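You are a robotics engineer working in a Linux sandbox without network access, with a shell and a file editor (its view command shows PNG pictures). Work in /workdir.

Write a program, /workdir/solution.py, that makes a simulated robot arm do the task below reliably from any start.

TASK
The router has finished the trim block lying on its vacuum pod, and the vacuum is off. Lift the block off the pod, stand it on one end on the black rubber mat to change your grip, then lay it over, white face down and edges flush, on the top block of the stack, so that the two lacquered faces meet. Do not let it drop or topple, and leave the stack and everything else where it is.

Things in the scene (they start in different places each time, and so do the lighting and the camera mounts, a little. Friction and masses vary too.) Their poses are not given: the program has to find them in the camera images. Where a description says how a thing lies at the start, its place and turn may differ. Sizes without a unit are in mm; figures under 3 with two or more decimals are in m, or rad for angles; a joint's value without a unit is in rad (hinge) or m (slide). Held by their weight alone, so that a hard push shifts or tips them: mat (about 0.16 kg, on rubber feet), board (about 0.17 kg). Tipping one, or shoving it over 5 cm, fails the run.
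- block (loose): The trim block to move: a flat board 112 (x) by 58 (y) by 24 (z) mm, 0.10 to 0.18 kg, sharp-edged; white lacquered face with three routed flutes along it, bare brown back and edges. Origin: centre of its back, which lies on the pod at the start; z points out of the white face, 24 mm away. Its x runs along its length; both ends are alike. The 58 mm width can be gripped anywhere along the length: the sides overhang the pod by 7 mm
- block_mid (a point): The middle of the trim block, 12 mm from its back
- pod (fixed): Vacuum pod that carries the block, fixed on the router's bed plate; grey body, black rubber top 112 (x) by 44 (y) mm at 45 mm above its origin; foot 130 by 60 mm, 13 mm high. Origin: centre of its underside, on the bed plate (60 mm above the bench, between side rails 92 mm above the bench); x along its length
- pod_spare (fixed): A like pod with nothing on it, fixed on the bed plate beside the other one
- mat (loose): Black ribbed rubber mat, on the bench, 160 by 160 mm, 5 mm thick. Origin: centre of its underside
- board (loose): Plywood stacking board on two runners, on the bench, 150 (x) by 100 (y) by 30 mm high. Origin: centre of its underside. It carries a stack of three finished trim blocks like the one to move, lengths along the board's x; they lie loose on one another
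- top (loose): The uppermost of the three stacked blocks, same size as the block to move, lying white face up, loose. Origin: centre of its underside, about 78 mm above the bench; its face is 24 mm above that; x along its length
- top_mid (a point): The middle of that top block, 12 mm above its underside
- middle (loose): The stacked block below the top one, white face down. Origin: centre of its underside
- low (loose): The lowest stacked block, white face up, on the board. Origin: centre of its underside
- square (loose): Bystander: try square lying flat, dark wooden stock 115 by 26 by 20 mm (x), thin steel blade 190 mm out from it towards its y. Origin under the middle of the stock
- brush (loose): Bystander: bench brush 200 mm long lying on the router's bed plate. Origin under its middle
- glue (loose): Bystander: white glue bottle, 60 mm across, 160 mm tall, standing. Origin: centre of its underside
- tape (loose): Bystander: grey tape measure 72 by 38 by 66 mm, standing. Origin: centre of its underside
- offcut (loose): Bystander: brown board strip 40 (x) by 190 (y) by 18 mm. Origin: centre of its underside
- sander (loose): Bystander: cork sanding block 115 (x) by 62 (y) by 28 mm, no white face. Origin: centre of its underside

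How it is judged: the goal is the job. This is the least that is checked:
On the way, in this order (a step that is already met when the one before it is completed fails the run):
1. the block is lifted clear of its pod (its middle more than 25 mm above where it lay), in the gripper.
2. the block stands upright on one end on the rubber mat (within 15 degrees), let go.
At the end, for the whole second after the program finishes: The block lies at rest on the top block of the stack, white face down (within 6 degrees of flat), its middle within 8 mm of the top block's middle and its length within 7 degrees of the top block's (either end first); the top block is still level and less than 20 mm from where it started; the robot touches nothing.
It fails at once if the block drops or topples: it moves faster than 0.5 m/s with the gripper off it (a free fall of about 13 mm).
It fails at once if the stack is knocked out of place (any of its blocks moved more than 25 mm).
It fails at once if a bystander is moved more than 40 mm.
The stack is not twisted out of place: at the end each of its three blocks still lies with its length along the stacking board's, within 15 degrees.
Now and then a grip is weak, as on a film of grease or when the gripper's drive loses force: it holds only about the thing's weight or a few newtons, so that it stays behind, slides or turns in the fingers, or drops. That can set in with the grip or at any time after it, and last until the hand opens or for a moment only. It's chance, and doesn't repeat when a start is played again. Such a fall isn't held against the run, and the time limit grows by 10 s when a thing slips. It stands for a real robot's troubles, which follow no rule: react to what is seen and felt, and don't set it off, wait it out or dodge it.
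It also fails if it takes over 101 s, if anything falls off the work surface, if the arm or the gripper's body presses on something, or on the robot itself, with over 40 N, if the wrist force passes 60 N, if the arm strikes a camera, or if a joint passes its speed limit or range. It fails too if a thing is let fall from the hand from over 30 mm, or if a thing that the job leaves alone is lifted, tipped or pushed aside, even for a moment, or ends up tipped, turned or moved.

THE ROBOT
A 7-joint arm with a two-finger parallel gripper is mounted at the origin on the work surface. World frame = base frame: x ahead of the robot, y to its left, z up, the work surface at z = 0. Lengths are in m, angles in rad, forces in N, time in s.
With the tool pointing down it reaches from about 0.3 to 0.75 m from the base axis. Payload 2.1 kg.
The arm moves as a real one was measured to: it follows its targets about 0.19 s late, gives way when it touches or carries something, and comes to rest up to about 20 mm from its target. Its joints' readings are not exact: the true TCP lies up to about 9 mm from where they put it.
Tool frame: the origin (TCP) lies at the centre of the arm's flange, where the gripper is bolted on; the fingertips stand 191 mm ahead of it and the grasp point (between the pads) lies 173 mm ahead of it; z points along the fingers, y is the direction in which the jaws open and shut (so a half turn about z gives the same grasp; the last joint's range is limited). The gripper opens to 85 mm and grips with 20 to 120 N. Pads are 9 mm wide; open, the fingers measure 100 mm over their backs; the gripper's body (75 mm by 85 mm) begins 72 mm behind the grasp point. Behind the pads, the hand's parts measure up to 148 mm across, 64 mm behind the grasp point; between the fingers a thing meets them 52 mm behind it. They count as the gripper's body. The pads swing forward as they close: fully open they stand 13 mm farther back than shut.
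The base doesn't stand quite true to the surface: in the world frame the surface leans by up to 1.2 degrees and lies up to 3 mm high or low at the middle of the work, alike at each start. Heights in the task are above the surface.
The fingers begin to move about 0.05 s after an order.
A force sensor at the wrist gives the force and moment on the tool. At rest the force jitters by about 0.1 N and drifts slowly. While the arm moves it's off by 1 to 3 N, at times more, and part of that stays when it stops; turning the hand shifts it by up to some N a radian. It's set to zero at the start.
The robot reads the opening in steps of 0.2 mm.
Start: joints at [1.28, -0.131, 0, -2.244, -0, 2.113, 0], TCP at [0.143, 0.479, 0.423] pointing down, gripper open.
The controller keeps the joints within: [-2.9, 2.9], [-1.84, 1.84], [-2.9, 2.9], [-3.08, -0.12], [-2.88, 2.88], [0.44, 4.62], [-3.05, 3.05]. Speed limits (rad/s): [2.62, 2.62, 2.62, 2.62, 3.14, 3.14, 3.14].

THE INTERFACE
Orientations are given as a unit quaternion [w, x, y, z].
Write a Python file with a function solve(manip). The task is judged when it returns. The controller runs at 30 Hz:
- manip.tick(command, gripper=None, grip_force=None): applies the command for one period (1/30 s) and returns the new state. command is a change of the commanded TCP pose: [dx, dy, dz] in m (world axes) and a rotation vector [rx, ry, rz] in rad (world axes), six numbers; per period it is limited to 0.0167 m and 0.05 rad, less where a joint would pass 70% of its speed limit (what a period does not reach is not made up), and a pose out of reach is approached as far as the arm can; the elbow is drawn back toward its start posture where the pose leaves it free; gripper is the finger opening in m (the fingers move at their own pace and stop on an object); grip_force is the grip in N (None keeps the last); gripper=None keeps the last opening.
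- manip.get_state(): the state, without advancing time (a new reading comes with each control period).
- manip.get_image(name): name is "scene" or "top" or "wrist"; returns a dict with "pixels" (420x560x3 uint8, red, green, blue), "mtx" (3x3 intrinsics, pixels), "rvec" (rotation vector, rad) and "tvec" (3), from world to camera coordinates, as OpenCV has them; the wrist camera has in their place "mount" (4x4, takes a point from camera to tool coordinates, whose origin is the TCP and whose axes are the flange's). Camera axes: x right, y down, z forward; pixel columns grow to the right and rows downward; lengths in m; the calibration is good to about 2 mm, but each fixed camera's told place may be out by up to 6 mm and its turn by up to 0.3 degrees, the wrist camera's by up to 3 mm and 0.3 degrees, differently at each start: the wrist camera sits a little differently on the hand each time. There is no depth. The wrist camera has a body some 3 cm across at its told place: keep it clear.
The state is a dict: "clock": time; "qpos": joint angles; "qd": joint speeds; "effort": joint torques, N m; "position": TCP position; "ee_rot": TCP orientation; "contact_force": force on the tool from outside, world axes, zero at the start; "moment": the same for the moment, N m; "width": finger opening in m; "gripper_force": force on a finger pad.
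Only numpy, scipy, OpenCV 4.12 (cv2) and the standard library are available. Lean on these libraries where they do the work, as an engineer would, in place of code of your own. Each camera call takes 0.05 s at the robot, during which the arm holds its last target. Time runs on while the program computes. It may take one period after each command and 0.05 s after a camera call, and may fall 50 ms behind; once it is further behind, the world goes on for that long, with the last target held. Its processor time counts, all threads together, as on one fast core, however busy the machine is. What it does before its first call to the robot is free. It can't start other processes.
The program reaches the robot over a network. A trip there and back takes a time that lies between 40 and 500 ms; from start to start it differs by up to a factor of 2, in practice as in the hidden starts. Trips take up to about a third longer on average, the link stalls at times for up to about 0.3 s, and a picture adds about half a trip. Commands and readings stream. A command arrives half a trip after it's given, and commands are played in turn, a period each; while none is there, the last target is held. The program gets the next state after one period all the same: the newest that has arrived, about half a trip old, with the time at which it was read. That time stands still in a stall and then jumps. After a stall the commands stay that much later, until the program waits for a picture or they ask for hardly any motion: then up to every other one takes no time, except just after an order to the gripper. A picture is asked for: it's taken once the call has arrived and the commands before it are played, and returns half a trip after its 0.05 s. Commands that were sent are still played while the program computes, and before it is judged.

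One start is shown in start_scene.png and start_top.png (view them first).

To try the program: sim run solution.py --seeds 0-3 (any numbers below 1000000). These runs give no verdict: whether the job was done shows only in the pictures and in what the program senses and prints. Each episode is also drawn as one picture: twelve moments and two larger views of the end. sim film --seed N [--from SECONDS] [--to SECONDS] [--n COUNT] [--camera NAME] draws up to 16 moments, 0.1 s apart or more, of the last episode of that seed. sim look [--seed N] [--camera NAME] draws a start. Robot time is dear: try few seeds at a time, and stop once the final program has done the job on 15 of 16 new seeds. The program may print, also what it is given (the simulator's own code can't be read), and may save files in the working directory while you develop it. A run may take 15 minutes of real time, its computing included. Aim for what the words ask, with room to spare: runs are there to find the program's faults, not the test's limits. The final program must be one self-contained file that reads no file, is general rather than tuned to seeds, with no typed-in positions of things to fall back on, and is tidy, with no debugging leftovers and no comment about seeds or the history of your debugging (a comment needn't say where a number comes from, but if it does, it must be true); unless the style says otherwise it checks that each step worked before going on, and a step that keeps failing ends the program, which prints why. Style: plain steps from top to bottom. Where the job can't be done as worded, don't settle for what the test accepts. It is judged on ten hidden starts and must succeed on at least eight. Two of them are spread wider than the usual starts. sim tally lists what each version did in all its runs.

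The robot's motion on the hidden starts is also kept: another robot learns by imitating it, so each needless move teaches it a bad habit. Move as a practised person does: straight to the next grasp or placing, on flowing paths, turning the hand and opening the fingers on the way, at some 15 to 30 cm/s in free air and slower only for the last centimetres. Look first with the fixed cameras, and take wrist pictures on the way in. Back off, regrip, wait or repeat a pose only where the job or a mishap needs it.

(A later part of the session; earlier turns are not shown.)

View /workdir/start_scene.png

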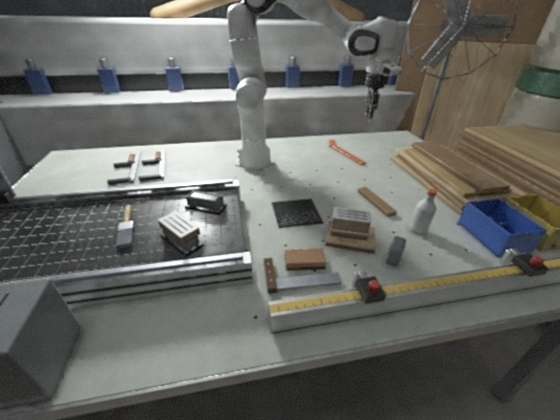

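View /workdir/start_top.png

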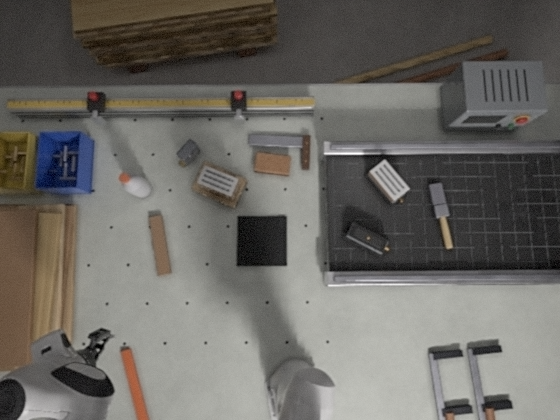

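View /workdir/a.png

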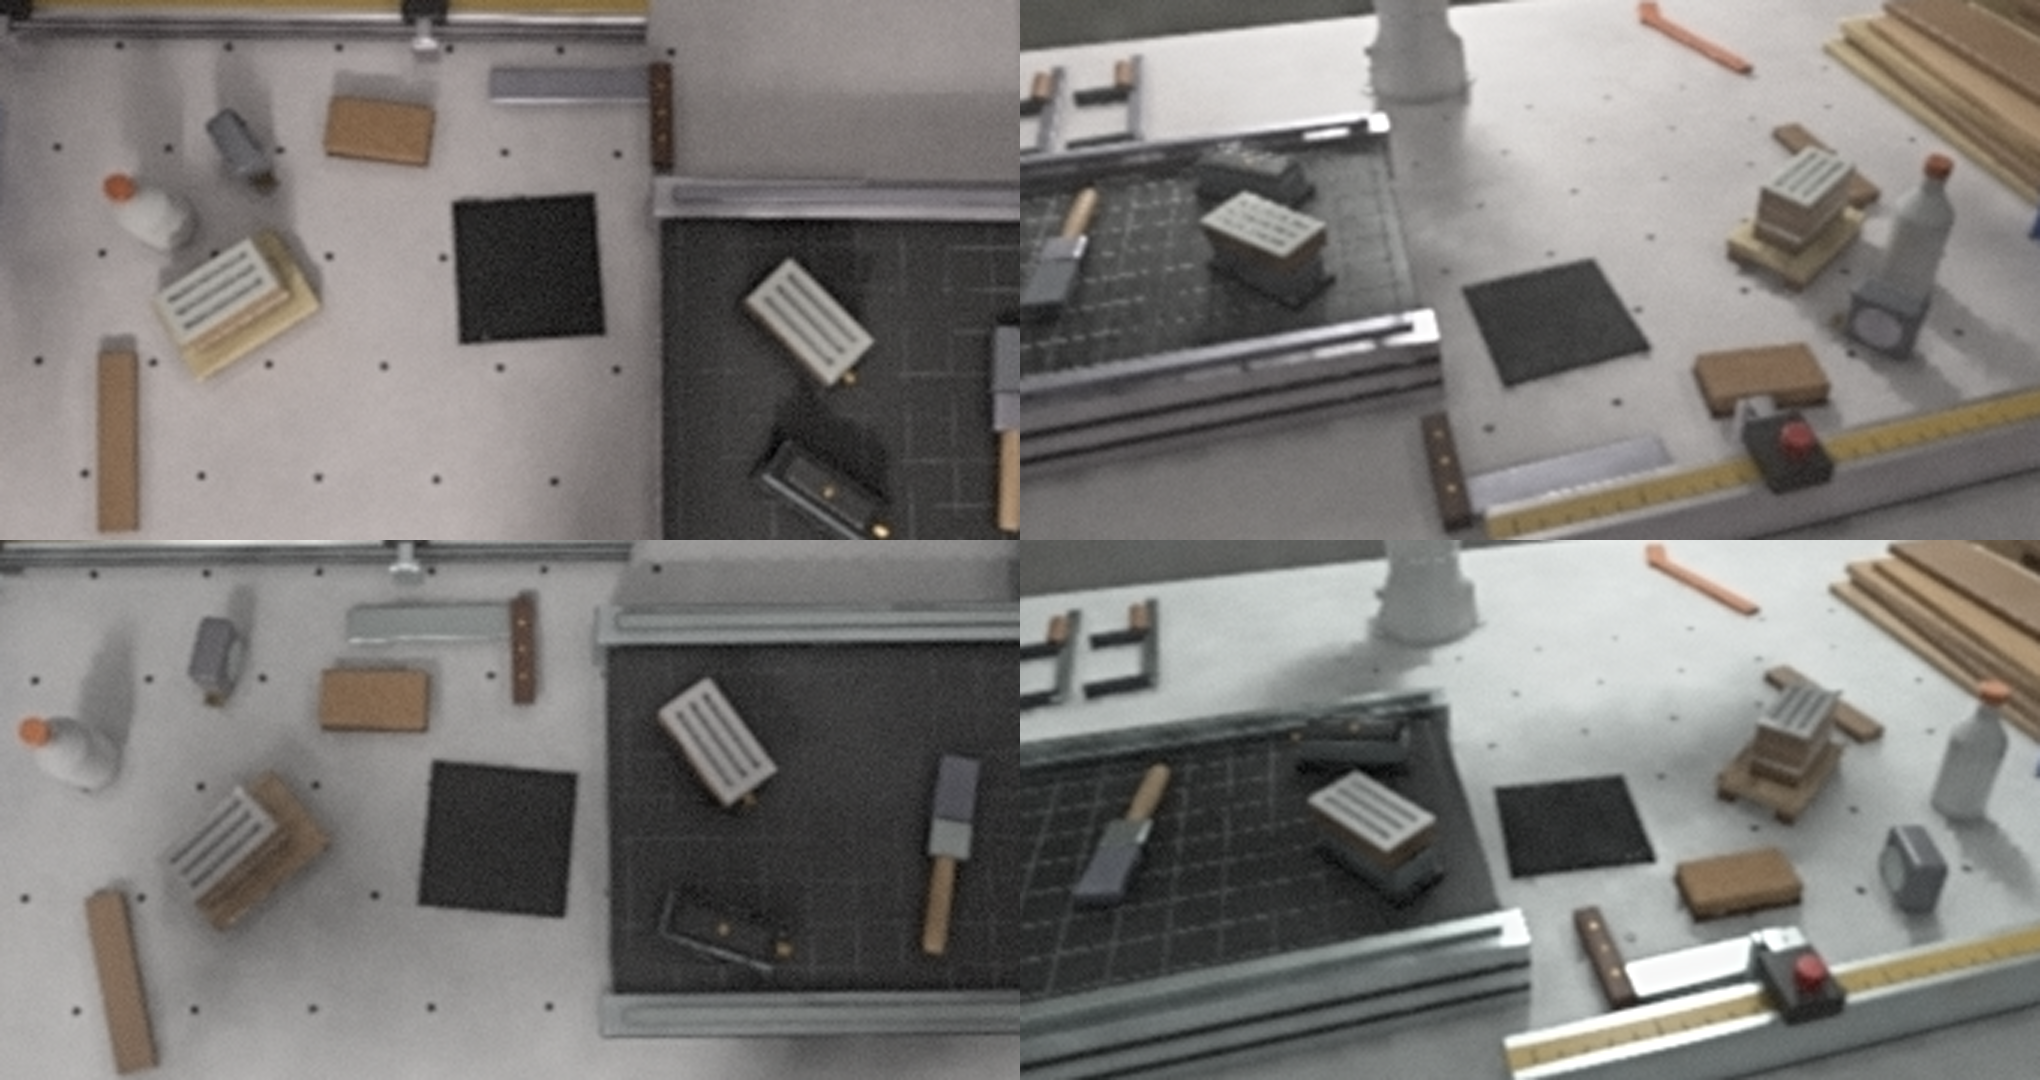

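```bash
cd /workdir; cat > det.py <<'E'
import numpy as np, cv2
from scipy.spatial.transform import Rotation as Rot
L,W,H=0.112,0.058,0.024
def pose(R=np.eye(3),p=(0,0,0)):
    T=np.eye(4);T[:3,:3]=R;T[:3,3]=p;return T
def rz(a): return Rot.from_rotvec([0,0,a]).as_matrix()
def ry(a): return Rot.from_rotvec([0,a,0]).as_matrix()
class View:
    def __init__(s,im,tool=None):
        s.rgb=im['pixels'];s.K=np.array(im['mtx'])
        if 'mount' in im: s.T=np.linalg.inv(tool@np.array(im['mount']))
        else: s.T=pose(cv2.Rodrigues(np.array(im['rvec'],float))[0],np.ravel(im['tvec']))
        s.eye=np.linalg.inv(s.T)[:3,3]
        s.gray=cv2.cvtColor(s.rgb,cv2.COLOR_RGB2GRAY).astype(np.float32)
    def project(s,P):
        c=(P@s.T[:3,:3].T+s.T[:3,3])@s.K.T
        return c[...,:2]/c[...,2:]
    def plan(s,img,z,lo,size,step):
        G=np.array([[step,0,lo[0]],[0,step,lo[1]],[0,0,z],[0,0,1]])
        return cv2.warpPerspective(img,s.K@s.T[:3]@G,size,flags=cv2.INTER_LINEAR|cv2.WARP_INVERSE_MAP)
def face_template(yaw,step,n):
    g=(np.arange(n*3)-(n*3-1)/2)*step/3
    X,Y=np.meshgrid(g,g);x=X*np.cos(yaw)+Y*np.sin(yaw);y=-X*np.sin(yaw)+Y*np.cos(yaw)
    face=(abs(x)<L/2)&(abs(y)<W/2)
    fl=(abs(x)<0.047)&(abs((y+0.0075)%0.015-0.0075)<0.003)&(abs(y)<0.02)
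    m=cv2.resize(face.astype(np.float32),(n,n),interpolation=cv2.INTER_AREA)
    f=cv2.resize(fl.astype(np.float32),(n,n),interpolation=cv2.INTER_AREA)
    t=-(f-m*f.sum()/m.sum())
    return t/np.linalg.norm(t),m/m.sum()
def find_faces(v,z,lo=(0.25,-0.65),size=(200,400),step=0.003,k=4):
    g=np.log(v.plan(v.gray,z,lo,size,step)+10)
    best=np.full(g.shape,-1.);arg=np.zeros(g.shape)
    for yaw in np.radians(np.arange(0,180,6)):
        t,m=face_template(yaw,step,43)
        c=cv2.filter2D(g,-1,t);mu=cv2.filter2D(g,-1,m);var=cv2.filter2D(g*g,-1,m)-mu*mu
        sc=c/np.sqrt((np.maximum(var,0)+0.002)/m.max())
        arg[sc>best]=yaw;best=np.maximum(best,sc)
    out=[]
    for _ in range(k):
        r,c=np.unravel_index(best.argmax(),best.shape)
        out.append((best[r,c],lo[0]+c*step,lo[1]+r*step,arg[r,c]))
        cv2.circle(best,(int(c),int(r)),20,-1,-1)
    return out
if __name__=='__main__':
    import pickle,glob,time
    for f in sorted(glob.glob('data/s0*')):
        d=pickle.load(open(f,'rb'));v=View(d['top']);t=time.process_time()
        o=find_faces(v,0.115)
        print(f,round(time.process_time()-t,2),[(round(a,2),round(x,3),round(y,3),round(np.degrees(w))) for a,x,y,w in np.array(o).tolist()])
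E
python3 det.py
```

```text
data/s000.pkl 0.56 [(0.64, 0.586, 0.196, 108), (0.57, 0.592, -0.284, 60), (0.51, 0.382, 0.418, 12), (0.48, 0.469, 0.436, 12)]
data/s001.pkl 0.61 [(0.71, 0.523, -0.332, 54), (0.7, 0.532, 0.109, 144), (0.45, 0.292, -0.173, 90), (0.45, 0.598, -0.17, 90)]
data/s002.pkl 0.55 [(0.73, 0.577, 0.076, 114), (0.6, 0.451, -0.236, 60), (0.48, 0.4, 0.4, 168), (0.47, 0.493, 0.379, 168)]
data/s003.pkl 0.51 [(0.68, 0.394, -0.227, 66), (0.64, 0.466, 0.277, 96), (0.51, 0.37, 0.406, 24), (0.47, 0.427, 0.43, 24)]
data/s004.pkl 0.42 [(0.6, 0.538, 0.364, 120), (0.55, 0.514, -0.224, 42), (0.52, 0.352, 0.445, 0), (0.51, 0.442, 0.451, 6)]
data/s005.pkl 0.61 [(0.77, 0.451, 0.103, 96), (0.67, 0.412, -0.23, 36), (0.51, 0.391, 0.442, 0), (0.47, 0.478, 0.445, 0)]
data/s006.pkl 0.58 [(0.72, 0.448, -0.272, 48), (0.65, 0.55, 0.382, 132), (0.5, 0.376, 0.445, 18), (0.43, 0.709, 0.298, 30)]
data/s007.pkl 0.53 [(0.62, 0.472, 0.277, 78), (0.62, 0.616, -0.299, 72), (0.48, 0.379, 0.403, 12), (0.48, 0.466, 0.415, 12)]
data/s008.pkl 0.6 [(0.65, 0.58, -0.218, 66), (0.62, 0.52, 0.22, 102), (0.49, 0.394, 0.388, 6), (0.46, 0.484, 0.4, 6)]
data/s009.pkl 0.5 [(0.78, 0.595, 0.385, 120), (0.63, 0.445, -0.206, 78), (0.47, 0.382, 0.424, 24), (0.46, 0.682, -0.152, 90)]
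data/s010.pkl 0.34 [(0.73, 0.565, -0.239, 72), (0.61, 0.538, 0.31, 114), (0.52, 0.478, 0.424, 12), (0.5, 0.388, 0.406, 12)]
data/s011.pkl 0.34 [(0.76, 0.43, 0.226, 114), (0.7, 0.43, -0.167, 42), (0.51, 0.451, 0.385, 0), (0.47, 0.358, 0.391, 0)]
data/s012.pkl 0.34 [(0.71, 0.583, 0.295, 66), (0.63, 0.595, -0.191, 42), (0.46, 0.397, -0.227, 60), (0.46, 0.346, -0.113, 90)]
data/s013.pkl 0.34 [(0.69, 0.526, 0.355, 132), (0.69, 0.628, -0.14, 36), (0.49, 0.358, 0.43, 12), (0.48, 0.787, -0.581, 90)]
data/s014.pkl 0.38 [(0.78, 0.448, -0.263, 66), (0.74, 0.526, 0.004, 114), (0.5, 0.469, 0.427, 18), (0.48, 0.649, 0.13, 90)]
data/s015.pkl 0.37 [(0.75, 0.568, 0.364, 120), (0.65, 0.406, -0.29, 48), (0.54, 0.463, 0.421, 0), (0.5, 0.379, 0.421, 0)]
```

```bash
cd /workdir; cat > kin.py <<'E'
from det import *
DH=[(0,.333,0),(0,0,-np.pi/2),(0,.316,np.pi/2),(.0825,0,np.pi/2),(-.0825,.384,-np.pi/2),(0,0,np.pi/2),(.088,.107,np.pi/2)]
Q0=np.array([1.28,-0.131,0,-2.244,0,2.113,0])
LO=np.array([-2.9,-1.84,-2.9,-3.08,-2.88,.44,-3.05]);HI=np.array([2.9,1.84,2.9,-.12,2.88,4.62,3.05])
def frames(q):
    T=np.eye(4);o=[]
    for (a,d,al),t in zip(DH,q):
        ca,sa,ct,st=np.cos(al),np.sin(al),np.cos(t),np.sin(t)
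        T=T@np.array([[ct,-st,0,a],[st*ca,ct*ca,-sa,-d*sa],[st*sa,ct*sa,ca,d*ca],[0,0,0,1]]);o.append(T)
    return o
def jac(q):
    F=frames(q);p=F[-1][:3,3]
    return np.array([np.r_[np.cross(f[:3,2],p-f[:3,3]),f[:3,2]] for f in F]).T,F[-1]
def ik(T,q):
    for _ in range(60):
        J,C=jac(q);e=np.r_[T[:3,3]-C[:3,3],Rot.from_matrix(T[:3,:3]@C[:3,:3].T).as_rotvec()]
        Ji=J.T@np.linalg.inv(J@J.T+1e-4*np.eye(6));dq=Ji@e+(np.eye(7)-Ji@J)@(Q0-q)*.1
        q=q+dq*min(1,.2/abs(dq).max())
    return q,np.linalg.svd(J)[1][-1]
def tool(g,yaw,lean):
    R=rz(yaw)@ry(lean)@np.diag([1,-1,-1.]);return pose(R,np.array(g)-R[:,2]*.168)
if __name__=='__main__':
    import pickle
    s=pickle.load(open('data/s000.pkl','rb'))['state'];print(frames(s['qpos'])[-1],s['position'],Rot.from_quat(s['ee_rot'],scalar_first=True).as_matrix())
    np.set_printoptions(precision=2,suppress=True,linewidth=150)
    for name,g,yaws in [('pod',(.42,-.2,.12),(35,75)),('pod',(.62,-.3,.12),(35,75)),('mat',(.45,-.05,.085),(60,90,120)),('mat',(.6,.25,.085),(60,90,120)),('stack',(.45,.1,.12),(66,110,145)),('stack',(.58,.38,.12),(66,110,145))]:
        for y in yaws:
            for lean in (45,-45):
                q=Q0
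                for f in np.linspace(0,1,4): q,sv=ik(tool(g,np.radians(y),np.radians(lean*f)),q)
                print(name,g,y,lean,q,round(sv,3))
E
python3 kin.py
```

```text
[[ 2.86758692e-01  9.58002202e-01 -1.11034152e-03  1.43354027e-01]
 [ 9.57994946e-01 -2.86760842e-01 -3.72872980e-03  4.79015170e-01]
 [-3.89053383e-03  5.54411463e-06 -9.99992432e-01  4.20842682e-01]
 [ 0.00000000e+00  0.00000000e+00  0.00000000e+00  1.00000000e+00]] [0.143354   0.47901507 0.42081668] [[ 2.86758692e-01  9.58002202e-01 -1.11034152e-03]
 [ 9.57994946e-01 -2.86760842e-01 -3.72872980e-03]
 [-3.89053383e-03  5.54411463e-06 -9.99992432e-01]]
pod (0.42, -0.2, 0.12) 35 45 [ 0.4   0.46 -0.6  -2.03 -0.31  1.83 -0.67] 0.184
pod (0.42, -0.2, 0.12) 35 -45 [ 0.77 -0.95 -1.74 -2.69 -0.44  2.8  -1.23] 0.153
pod (0.42, -0.2, 0.12) 75 45 [ 0.59  0.17 -0.7  -2.43 -0.87  2.2  -0.76] 0.172
pod (0.42, -0.2, 0.12) 75 -45 [ 1.03 -1.2  -1.74 -2.23 -0.51  2.03 -1.62] 0.209
pod (0.62, -0.3, 0.12) 35 45 [-0.1   1.32 -0.45 -0.47 -0.18  1.26 -0.96] 0.029
pod (0.62, -0.3, 0.12) 35 -45 [-0.3   0.56 -0.4  -1.85  1.29  2.15 -2.13] 0.19
pod (0.62, -0.3, 0.12) 75 45 [ 0.23  0.72 -0.54 -1.66 -0.54  2.18 -1.17] 0.156
pod (0.62, -0.3, 0.12) 75 -45 [-0.7   0.88  0.   -1.21  0.7   1.66 -2.23] 0.109
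mat (0.45, -0.05, 0.085) 60 45 [ 0.66  0.44 -0.49 -2.13 -0.42  1.95 -0.62] 0.197
mat (0.45, -0.05, 0.085) 60 -45 [ 0.27  0.16 -0.69 -2.55  1.3   2.21 -2.54] 0.145
mat (0.45, -0.05, 0.085) 90 45 [ 0.77  0.25 -0.54 -2.42 -0.84  2.23 -0.68] 0.197
mat (0.45, -0.05, 0.085) 90 -45 [-0.01  0.33 -0.44 -2.27  0.9   1.93 -2.65] 0.203
mat (0.45, -0.05, 0.085) 120 45 [ 0.72  0.07 -0.58 -2.65 -1.46  2.45 -0.64] 0.157
mat (0.45, -0.05, 0.085) 120 -45 [-0.16  0.47 -0.22 -1.98  0.55  1.73 -2.78] 0.195
mat (0.6, 0.25, 0.085) 60 45 [ 0.63  1.43 -0.36 -0.29 -0.06  1.03 -0.62] 0.004
mat (0.6, 0.25, 0.085) 60 -45 [ 0.69  0.44 -0.4  -2.14  1.73  2.51 -2.21] 0.2
mat (0.6, 0.25, 0.085) 90 45 [ 0.82  0.94 -0.28 -1.22 -0.4   1.65 -0.84] 0.107
mat (0.6, 0.25, 0.085) 90 -45 [ 0.23  0.54 -0.06 -1.92  1.13  2.23 -2.23] 0.199
mat (0.6, 0.25, 0.085) 120 45 [ 0.93  0.66 -0.33 -1.75 -0.71  2.14 -0.98] 0.173
mat (0.6, 0.25, 0.085) 120 -45 [-0.01  0.77  0.19 -1.51  0.62  1.88 -2.26] 0.147
stack (0.45, 0.1, 0.12) 66 45 [ 0.81  0.44 -0.37 -1.97 -0.34  1.74 -0.55] 0.19
stack (0.45, 0.1, 0.12) 66 -45 [ 0.66 -0.05 -0.69 -2.66  1.37  2.44 -2.37] 0.121
stack (0.45, 0.1, 0.12) 110 45 [ 0.94  0.15 -0.38 -2.41 -0.88  2.14 -0.72] 0.215
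stack (0.45, 0.1, 0.12) 110 -45 [ 0.25  0.26 -0.38 -2.24  0.82  1.89 -2.57] 0.206
stack (0.45, 0.1, 0.12) 145 45 [ 0.85 -0.07 -0.41 -2.69 -1.52  2.46 -0.76] 0.155
stack (0.45, 0.1, 0.12) 145 -45 [ 0.08  0.45 -0.11 -1.9   0.45  1.64 -2.76] 0.188
stack (0.58, 0.38, 0.12) 66 45 [ 0.8   1.32 -0.33 -0.4  -0.05  1.02 -0.58] 0.019
stack (0.58, 0.38, 0.12) 66 -45 [ 0.76  0.43 -0.25 -2.04  1.63  2.64 -2.03] 0.174
stack (0.58, 0.38, 0.12) 110 45 [ 0.99  0.95 -0.26 -1.13 -0.48  1.67 -0.98] 0.096
stack (0.58, 0.38, 0.12) 110 -45 [ 0.21  0.65  0.17 -1.65  0.82  2.1  -2.08] 0.165
stack (0.58, 0.38, 0.12) 145 45 [ 1.04  0.59 -0.29 -1.78 -0.86  2.28 -1.12] 0.175
stack (0.58, 0.38, 0.12) 145 -45 [ 0.17  1.11  0.35 -0.84  0.33  1.48 -2.17] 0.055
```

```bash
cd /workdir; cat > exp1_body.py <<'E'
import pickle
def tool(g,yaw,lean):
    R=rz(yaw)@ry(lean)@np.diag([1,-1,-1.]);return pose(R,np.array(g)-R[:,2]*.168)
def solve(m):
    log=[];pics=[]
    s=m.get_state();top=m.get_image('top');sc=m.get_image('scene')
    o=sorted(find_faces(View(top),.115,k=2),key=lambda r:r[2]);print(o)
    def meas(s): return pose(Rot.from_quat(s['ee_rot'],scalar_first=True).as_matrix(),s['position'])
    C=[meas(s)]
    def send(T,g=None):
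        d=np.r_[T[:3,3]-C[0][:3,3],Rot.from_matrix(T[:3,:3]@C[0][:3,:3].T).as_rotvec()]
        C[0]=T;s=m.tick(d,g);log.append((T,s))
    cur=[np.r_[C[0][:3,3]+C[0][:3,2]*.168,np.arctan2(C[0][1,0],C[0][0,0]),0]]
    def go(x,T,hold=20,g=None):
        x=np.array(x);n=int(T*30)
        for i in range(1,n+1):
            f=(1-np.cos(np.pi*i/n))/2;y=cur[0]+(x-cur[0])*f;send(tool(y[:3],y[3],y[4]),g)
        for i in range(hold): send(C[0])
        cur[0]=x
    def pic():
        im=m.get_image('wrist');pics.append((im,m.get_state(),len(log)))
    a=np.pi/4
    _,x,y,w=o[0];u=np.array([np.cos(w),np.sin(w),0]);g=np.array([x,y,.12])+.02*u
    go([*(g+.05*u+[0,0,.07]),w,a],4);pic()
    go([*(g+.03*u+[0,0,.04]),w,a],1);pic()
    go([*(g+.03*u+[0,0,.10]),w,a],1)
    _,x,y,w=o[1];u=np.array([np.cos(w),np.sin(w),0]);g=np.array([x,y,.12])-.02*u
    go([.5,0,.2,1.57,-a],3);pic()
    go([.5,0,.2,1.57,a],2.2);pic()
    go([*(g+[0,0,.07]),w,-a],3,g=.058);pic()
    go([*(g+[0,0,.03]),w,-a],1);pic()
    go([*(g+[0,0,.035]),w,-a],.5,g=0);pic()
    pickle.dump((log,pics,top,sc),open('data/exp1.pkl','wb'))
E
(sed '/^if __name__/,$d' det.py; cat exp1_body.py) > exp1.py; sim run exp1.py --seeds 0
```

```text
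seed 0: ran (28.43 s, 0.22 s of it while the program computed)
  peaks (forces smoothed over 0.04 s; joint_speed as a share of its limit): {'wrist_N': 1.15, 'joint_speed': 0.44}
  printed:
    [(np.float64(0.5671802759170532), np.float64(0.5920000000000001), np.float64(-0.28400000000000003), np.float64(1.0471975511965976)), (np.float64(0.6360362768173218), np.float64(0.5860000000000001), np.float64(0.19599999999999995), np.float64(1.8849555921538759))]
seed 0 drawn, picture: /workdir/pics/film_19_0.png
1 run
```

```bash
cd /workdir; python3 -c "import matplotlib; print(matplotlib.__version__)"; cat > an1.py <<'E'
from kin import *
import pickle
log,pics,top,sc=pickle.load(open('data/exp1.pkl','rb'))
ims=[p[0]['pixels'][:,:,::-1] for p in pics]+[np.zeros((420,560,3),np.uint8)]*2
cv2.imwrite('a.png',np.vstack([np.hstack(ims[i:i+3]) for i in (0,3,6)]))
np.set_printoptions(precision=1,suppress=True,linewidth=200)
for i in range(0,len(log),8):
    T,s=log[i];R=Rot.from_quat(s['ee_rot'],scalar_first=True).as_matrix()
    g=s['position']+R[:,2]*.168;gt=T[:3,3]+T[:3,2]*.168
    print(i,round(s['clock'],2),(s['position']-T[:3,3])*1e3,(g-gt)*1e3,np.degrees(Rot.from_matrix(R@T[:3,:3].T).as_rotvec()),np.degrees(s['qpos']).round(),s['contact_force'],round(s['width']*1e3,1))
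E
python3 an1.py
```

View /workdir/a.png

View /workdir/pics/film_19_0.png

```text
0 1.29 [ 0.1  0.7 -0. ] [-0.1  0.1 -0. ] [-0.2  0.1  0. ] [  73.   -7.   -0. -129.    0.  121.   -0.] [ 0.  -0.1 -0.1] 85.5
8 1.57 [-7.   8.6  0.8] [-6.7  9.7  0.8] [ 0.4 -0.1  0.2] [  73.   -7.    0. -129.    0.  121.   -0.] [0.1 0.1 0. ] 85.5
16 1.84 [-25.3  28.7   3.1] [-23.6  34.2   3. ] [ 1.9 -0.6  0.7] [  73.   -7.    0. -129.    0.  121.    0.] [-0.1 -0.   0.1] 85.5
24 2.11 [-50.5  58.    4.9] [-46.9  69.7   4.4] [ 4.  -1.2  0.9] [  73.   -7.   -0. -129.   -0.  121.    0.] [-0.5  0.4  0.1] 85.5
32 2.38 [-73.1  88.8   3.8] [-67.8 106.6   2.3] [ 6.1 -1.8  0.8] [  73.   -8.   -2. -130.   -0.  121.   -1.] [-1.1  0.2 -0.3] 85.5
40 2.63 [-91.2 112.    7.4] [-84.2 134.4   4.2] [ 7.8 -2.3  1.1] [  71.   -9.   -4. -132.   -1.  119.   -4.] [-0.2  0.2 -0.4] 85.5
48 2.91 [-104.3  126.8   12.4] [-94.9 151.8   7. ] [ 8.8 -3.   1.5] [  67.  -12.   -7. -135.   -2.  116.   -8.] [ 0.5 -0.4 -1. ] 85.5
56 3.17 [-116.2  139.1   16.9] [-104.2  165.9    8.7] [ 9.7 -3.8  1.8] [  63.  -13.  -10. -136.   -5.  113.  -13.] [-0.7 -0.1 -1.9] 85.5
64 3.43 [-123.2  143.3   21.5] [-109.1  170.9   10.3] [10.3 -4.5  2. ] [  57.  -14.  -14. -137.   -9.  110.  -19.] [ 0.2  0.2 -0.3] 85.5
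72 3.71 [-129.6  136.4   25.9] [-113.4  164.7   11.5] [11.  -5.2  2.1] [  51.  -13.  -17. -137.  -14.  109.  -26.] [ 0.1 -1.8 -1.8] 85.5
80 3.98 [-130.5  130.4   27.1] [-113.2  157.3   10.2] [10.9 -5.7  2.1] [  44.   -8.  -20. -134.  -18.  108.  -32.] [-0.1 -1.  -2.5] 85.5
88 4.24 [-122.1  121.1   27.4] [-104.8  144.8    9.2] [10.1 -5.9  2. ] [  38.   -1.  -23. -128.  -21.  108.  -39.] [ 0.9 -1.7 -2. ] 85.5
96 4.5 [-109.3  107.6   25.5] [-93.3 127.5   7.4] [ 9.  -5.6  1.7] [  32.    8.  -24. -120.  -23.  108.  -44.] [ 0.7 -1.1 -4.1] 85.5
104 4.78 [-88.3  85.7  20.4] [-74.9 100.9   4.5] [ 7.2 -4.9  1.3] [  26.   17.  -25. -110.  -24.  107.  -49.] [-0.2 -2.6 -3.3] 85.5
112 5.04 [-64.6  60.8  13.7] [-54.5  71.7   1. ] [ 5.3 -4.   0.8] [  21.   26.  -25. -101.  -24.  106.  -53.] [ 0.4 -2.6 -4.7] 85.5
120 5.31 [-38.1  32.2   5.8] [-31.6  39.   -2.7] [ 3.3 -2.8  0.2] [ 17.  33. -25. -92. -25. 104. -56.] [ 1.  -3.2 -5.1] 85.5
128 5.58 [-17.   10.5  -0.9] [-13.5  14.   -5.5] [ 1.6 -1.9 -0.2] [ 15.  38. -25. -85. -25. 102. -58.] [ 0.2 -2.4 -3.9] 85.5
136 5.84 [-6.9  2.1 -4.4] [-4.7  4.  -7.1] [ 0.7 -1.4 -0.4] [ 13.  41. -25. -81. -25. 101. -59.] [ 0.8 -2.7 -4.7] 85.5
144 6.77 [-3.6  3.7 -2.3] [-1.5  5.3 -4.6] [ 0.6 -1.2 -0.2] [ 12.  41. -24. -80. -25. 100. -59.] [ 0.3 -2.3 -4.4] 85.5
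152 7.03 [-0.3  9.5  7.6] [ 1.8 11.1  5.2] [ 0.7 -1.1 -0.2] [ 12.  41. -24. -80. -25. 100. -59.] [ 0.3 -2.3 -4.4] 85.5
160 7.3 [ 3.6 16.  19. ] [ 5.6 17.5 16.7] [ 0.7 -1.1 -0.2] [ 12.  41. -23. -80. -26. 100. -59.] [ 0.3 -2.  -4.4] 85.5
168 7.57 [ 4.7 14.7 20. ] [ 5.2 16.4 18.2] [ 0.6 -0.6 -0.4] [ 11.  41. -23. -80. -26. 100. -59.] [ 0.5 -1.8 -4.5] 85.5
176 7.82 [2.3 7.6 9.4] [0.5 9.4 8.8] [ 0.5  0.3 -0.7] [ 11.  42. -23. -81. -26. 100. -59.] [ 0.5 -1.8 -4.5] 85.5
184 8.1 [-0.3  2.1  0.5] [-2.6  3.9  0.1] [ 0.6  0.6 -0.6] [ 10.  42. -22. -81. -27. 101. -59.] [ 0.4 -2.1 -4.3] 85.5
192 9.0 [-0.4  2.  -3. ] [-2.7  3.6 -3.3] [ 0.6  0.8 -0.3] [ 10.  42. -22. -81. -27. 101. -59.] [ 0.1 -2.3 -4.3] 85.5
200 9.29 [ -0.4   2.1 -19.3] [ -2.6   3.7 -19.6] [ 0.6  0.8 -0.3] [ 10.  42. -22. -81. -27. 101. -59.] [ 0.3 -2.3 -4.4] 85.5
208 9.56 [ -0.4   2.  -43.7] [ -2.6   3.5 -43.8] [ 0.6  0.9 -0.2] [ 10.  42. -22. -81. -27. 101. -59.] [ 0.3 -2.2 -4.3] 85.5
216 9.82 [  0.1   1.7 -55.4] [ -1.2   2.4 -55.4] [ 0.3  0.6 -0.1] [ 10.  42. -22. -81. -27. 101. -59.] [ 0.5 -2.3 -5. ] 85.5
224 10.08 [  1.1   1.2 -37.4] [  2.1   1.7 -38.3] [ 0.1 -0.7 -0.2] [ 10.  40. -22. -81. -28. 101. -59.] [ 0.6 -1.8 -4.7] 85.5
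232 10.35 [  0.8   0.7 -14.3] [  2.4   1.5 -15.8] [ 0.2 -1.2 -0.5] [ 10.  39. -22. -81. -28.  99. -60.] [ 0.3 -3.  -4.5] 85.5
240 10.62 [ 0.5  1.1 -8.4] [  2.2   2.  -10. ] [ 0.2 -1.2 -0.5] [ 10.  38. -22. -80. -28.  99. -60.] [ 0.4 -2.5 -4.6] 85.5
248 10.87 [  6.9  -0.6 -12.6] [ 5.  -3.1 -9.6] [-1.7 -0.  -1.1] [ 10.  38. -21. -80. -28.  98. -60.] [ 0.3 -2.4 -4.5] 85.5
256 11.17 [ 23.   -6.  -21.9] [ 12.1 -17.8  -8.5] [-6.5  2.6 -3. ] [ 10.  38. -21. -80. -28.  98. -60.] [-0.  -2.3 -4.5] 85.5
264 11.43 [ 46.9 -10.9 -32.3] [ 23.5 -38.5  -6.2] [-13.7   6.2  -5.7] [  9.  38. -21. -80. -28.  98. -60.] [ 0.7 -3.  -5.4] 85.5
272 11.69 [ 68.4 -10.7 -34.1] [ 35.  -58.6  -1.2] [-20.9   9.1  -7.9] [  9.  35. -19. -84. -28. 100. -61.] [ 0.4 -3.1 -3.5] 85.5
280 11.95 [ 80.2  -7.  -27.4] [ 43.9 -73.1   0. ] [-25.6  10.1  -9.6] [  7.  29. -18. -91. -25. 106. -63.] [ 2.1 -2.3 -4. ] 85.5
288 12.22 [ 78.7  -1.1 -12.1] [ 47.2 -78.8   0.3] [-27.7   9.6 -10.3] [   5.   21.  -15. -100.  -18.  113.  -68.] [ 0.5 -1.1 -1.5] 85.5
296 12.49 [67.9  2.6  5.8] [ 46.  -77.8   0.3] [-27.9   8.3 -10.3] [   1.   14.  -12. -109.   -8.  120.  -77.] [-0.7  1.4 -1.1] 85.5
304 12.75 [52.2  2.  21.2] [ 41.1 -72.    0.4] [-26.2   6.6  -9.5] [  -2.    9.  -10. -116.    4.  123.  -90.] [-1.6 -0.6  1.5] 85.5
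312 13.03 [34.6 -2.1 27.9] [ 34.8 -60.1  -0.7] [-21.9   3.9  -8.1] [  -6.    6.   -9. -121.   19.  123. -104.] [-0.5 -0.6  2.7] 85.5
320 13.28 [22.5 -5.  24.7] [ 27.8 -48.4  -4.2] [-17.7   2.3  -6.6] [  -8.    6.   -8. -123.   30.  120. -115.] [-1.4 -0.3  1.9] 85.5
328 13.56 [ 9.9 -4.1 17.8] [ 14.7 -28.7  -2.5] [-10.8   1.4  -4.2] [ -10.    6.   -7. -125.   38.  115. -124.] [-1.9 -0.7  3.7] 85.5
336 13.82 [ 2.5 -1.2  8.6] [  4.7 -12.1  -1.3] [-5.   0.9 -2.1] [ -12.    6.   -7. -125.   42.  111. -129.] [-2.3 -1.9  4.4] 85.5
344 14.07 [0.2 0.5 0.1] [ 0.2 -3.7 -4. ] [-2.  1. -1.] [ -13.    7.   -6. -125.   44.  109. -131.] [-1.6 -1.1  5.1] 85.5
352 15.01 [ 0.   0.2 -2.5] [-0.4 -1.6 -4.2] [-0.8  0.9 -0.7] [ -16.    7.   -3. -125.   44.  109. -132.] [-2.  -1.5  4.9] 85.5
360 15.28 [ -0.  -12.  -13.4] [-0.4 -1.6 -4.2] [ 4.7  0.9 -0.8] [ -16.    7.   -3. -125.   44.  109. -132.] [-1.7 -1.5  4.9] 85.5
368 15.55 [  0.1 -38.7 -31.4] [-0.4 -1.  -4.2] [15.9  0.8 -0.8] [ -16.    7.   -3. -125.   44.  109. -132.] [-2.  -2.1  4.7] 85.5
376 15.81 [  3.1 -74.9 -45. ] [ 1.5  0.  -6.5] [29.   0.5  0.3] [ -16.    7.   -2. -125.   43.  110. -131.] [-2.1 -1.5  4.6] 85.5
384 16.08 [   8.1 -105.   -32.8] [ 4.8 -4.  -8. ] [36.1  1.   0.7] [ -15.    4.    1. -127.   34.  117. -124.] [-1.3 -1.4  3.5] 85.5
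392 16.35 [   9.  -109.4   -2.2] [ 4.  -1.5 -5.7] [37.5  1.8  0.7] [ -11.    0.    4. -129.   20.  124. -110.] [-1.8 -0.9  2.4] 85.5
400 16.6 [  6.5 -96.4  24.5] [ 0.9 -0.3 -4.2] [34.7  2.2  0.5] [  -8.   -2.    8. -131.    1.  127.  -92.] [-2.4 -0.3  0.7] 85.5
408 16.88 [  1.8 -70.1  36.5] [ 1.   4.1 -3.1] [29.   0.8  1. ] [  -5.   -2.   11. -132.  -16.  127.  -75.] [-1.1 -0.5 -1. ] 85.5
416 17.15 [ -7.7 -42.4  26.9] [-7.5 -0.  -3.9] [17.9  0.7  1.1] [  -2.   -0.   14. -131.  -31.  121.  -61.] [-2.7  0.  -2. ] 85.5
424 17.42 [ -9.5 -14.9   9.2] [-9.2  1.9 -5.5] [7.6 0.8 1.1] [   2.    3.   14. -129.  -40.  114.  -52.] [-2.5 -1.2 -4.7] 85.5
432 17.68 [-7.4 -1.9 -2.2] [-7.4  3.9 -7.8] [2.7 1.  1. ] [   5.    6.   14. -127.  -44.  110.  -48.] [-2.9 -1.2 -4.5] 85.5
440 18.65 [-5.1 -2.  -4.2] [-5.6  0.5 -6.6] [1.2 0.8 0.6] [  10.    7.    9. -126.  -44.  109.  -48.] [-2.1 -1.9 -4.4] 85.5
448 18.93 [ -7.6  -1.2 -11.4] [-9.5 -7.2 -6.1] [-2.7  0.8 -0.1] [  10.    7.    9. -126.  -44.  109.  -48.] [-2.2 -2.  -4.3] 85.5
456 19.19 [-12.2   1.3 -22.5] [-16.1 -21.2  -4.7] [-9.8  0.5 -1.5] [  10.    7.    8. -126.  -44.  109.  -48.] [-2.6 -1.8 -4.3] 58.0
464 19.45 [-17.4   8.3 -32.5] [-22.  -35.7  -4.3] [-17.8  -0.6  -3.8] [  11.    7.    7. -126.  -43.  110.  -48.] [-2.9 -1.3 -4.1] 58.0
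472 19.71 [-23.2  17.5 -35.4] [-26.3 -44.5  -7.8] [-23.2  -1.2  -5.3] [  11.    6.    6. -126.  -39.  114.  -52.] [-2.5 -1.8 -3.9] 58.0
480 19.99 [-32.  26. -23.] [-30.  -47.5  -6.1] [-25.9  -2.1  -5.9] [  11.    5.    4. -126.  -30.  120.  -60.] [-1.9 -1.  -2.5] 58.0
488 20.25 [-42.3  29.5  -6.9] [-34.2 -49.8  -5. ] [-27.4  -3.   -6.2] [  10.    4.    3. -125.  -18.  125.  -71.] [-3.  -0.4 -1.6] 58.0
496 20.52 [-51.7  24.2  14.1] [-37.9 -48.9  -0. ] [-25.9  -3.7  -6. ] [   8.    4.    2. -124.   -3.  127.  -85.] [-3.6 -1.2  0.3] 58.0
504 20.79 [-54.2  16.2  28.1] [-34.  -44.8   2.7] [-23.1  -5.2  -5.9] [   6.    6.    2. -122.   12.  127.  -99.] [-3.6 -1.   1.7] 58.0
512 21.06 [-48.5   6.7  28.6] [-28.9 -40.2  -1. ] [-19.4  -4.8  -5.2] [   3.   11.    2. -117.   24.  123. -110.] [-3.5 -1.4  2.4] 58.0
520 21.3 [-38.9   2.6  24.1] [-23.5 -30.2  -2.5] [-14.8  -3.6  -4.1] [   0.   15.    4. -112.   31.  118. -117.] [-3.7  0.1  3.1] 58.0
528 21.59 [-22.1   0.8   9.8] [-14.5 -14.9  -5.2] [-7.7 -1.4 -2.4] [  -3.   21.    5. -107.   37.  112. -122.] [-3.6 -1.1  4. ] 58.0
536 21.86 [-10.7   0.7  -0.8] [-8.  -5.8 -7.5] [-3.5 -0.  -1.4] [  -5.   24.    7. -103.   39.  109. -124.] [-2.9 -2.   5.1] 58.0
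544 22.12 [-5.7  0.9 -4.3] [-4.5 -3.  -8.2] [-2.1  0.4 -1.1] [  -6.   26.    8. -102.   40.  108. -124.] [-3.2 -2.   4.7] 58.0
552 23.04 [-5.   1.5  2.3] [-3.6 -1.  -0.4] [-1.5  0.3 -1. ] [  -7.   26.   10. -102.   40.  108. -124.] [-3.2 -1.8  4.8] 58.0
560 23.32 [-5.   1.5 17.2] [-3.6 -0.9 14.5] [-1.5  0.3 -1. ] [  -7.   26.   10. -102.   40.  108. -124.] [-3.4 -1.8  4.9] 58.0
568 23.57 [-5.1  1.7 30.1] [-4.1 -0.5 27.9] [-1.3  0.5 -1. ] [  -8.   26.   10. -102.   40.  108. -124.] [-3.  -1.8  5.1] 58.0
576 23.84 [-5.7  1.2 23.7] [-6.9 -0.2 22.7] [-0.9  1.2 -0.6] [  -8.   27.   10. -102.   40.  108. -125.] [-2.9 -1.7  5.6] 58.0
584 24.11 [-5.2  0.8  7.2] [-7.3 -0.2  6.9] [-0.6  1.5 -0.5] [  -8.   29.   11. -102.   40.  109. -125.] [-3.1 -1.2  5.1] 58.0
592 24.35 [-4.8  1.1 -1.6] [-7.1  0.5 -1.5] [-0.5  1.6 -0.5] [  -8.   30.   11. -102.   40.  109. -126.] [-3.3 -2.   5.2] 58.0
600 25.28 [-4.3  1.1 -2.1] [-5.9  1.5 -1.3] [-0.1  1.4 -0.6] [  -9.   30.   12. -102.   40.  110. -126.] [-3.5 -2.1  5.1] 58.0
608 25.56 [-4.3  1.3 -5.6] [-6.   1.6 -4.8] [-0.1  1.4 -0.6] [  -9.   30.   12. -102.   40.  110. -126.] [-3.5 -1.8  4.8] 58.0
616 25.82 [-4.3  1.3 -5.6] [-5.9  1.7 -4.6] [ 0.   1.4 -0.6] [ -10.   30.   12. -102.   40.  110. -126.] [-3.6 -2.   5. ] 20.8
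624 26.09 [-4.2  1.4 -5. ] [-5.7  2.3 -3.7] [ 0.2  1.4 -0.6] [ -10.   30.   13. -101.   40.  110. -126.] [-3.4 -2.1  5.2] 0.0
Traceback (most recent call last):
  File "<string>", line 1, in <module>
    import matplotlib; print(matplotlib.__version__)
    ^^^^^^^^^^^^^^^^^
ModuleNotFoundError: No module named 'matplotlib'
```

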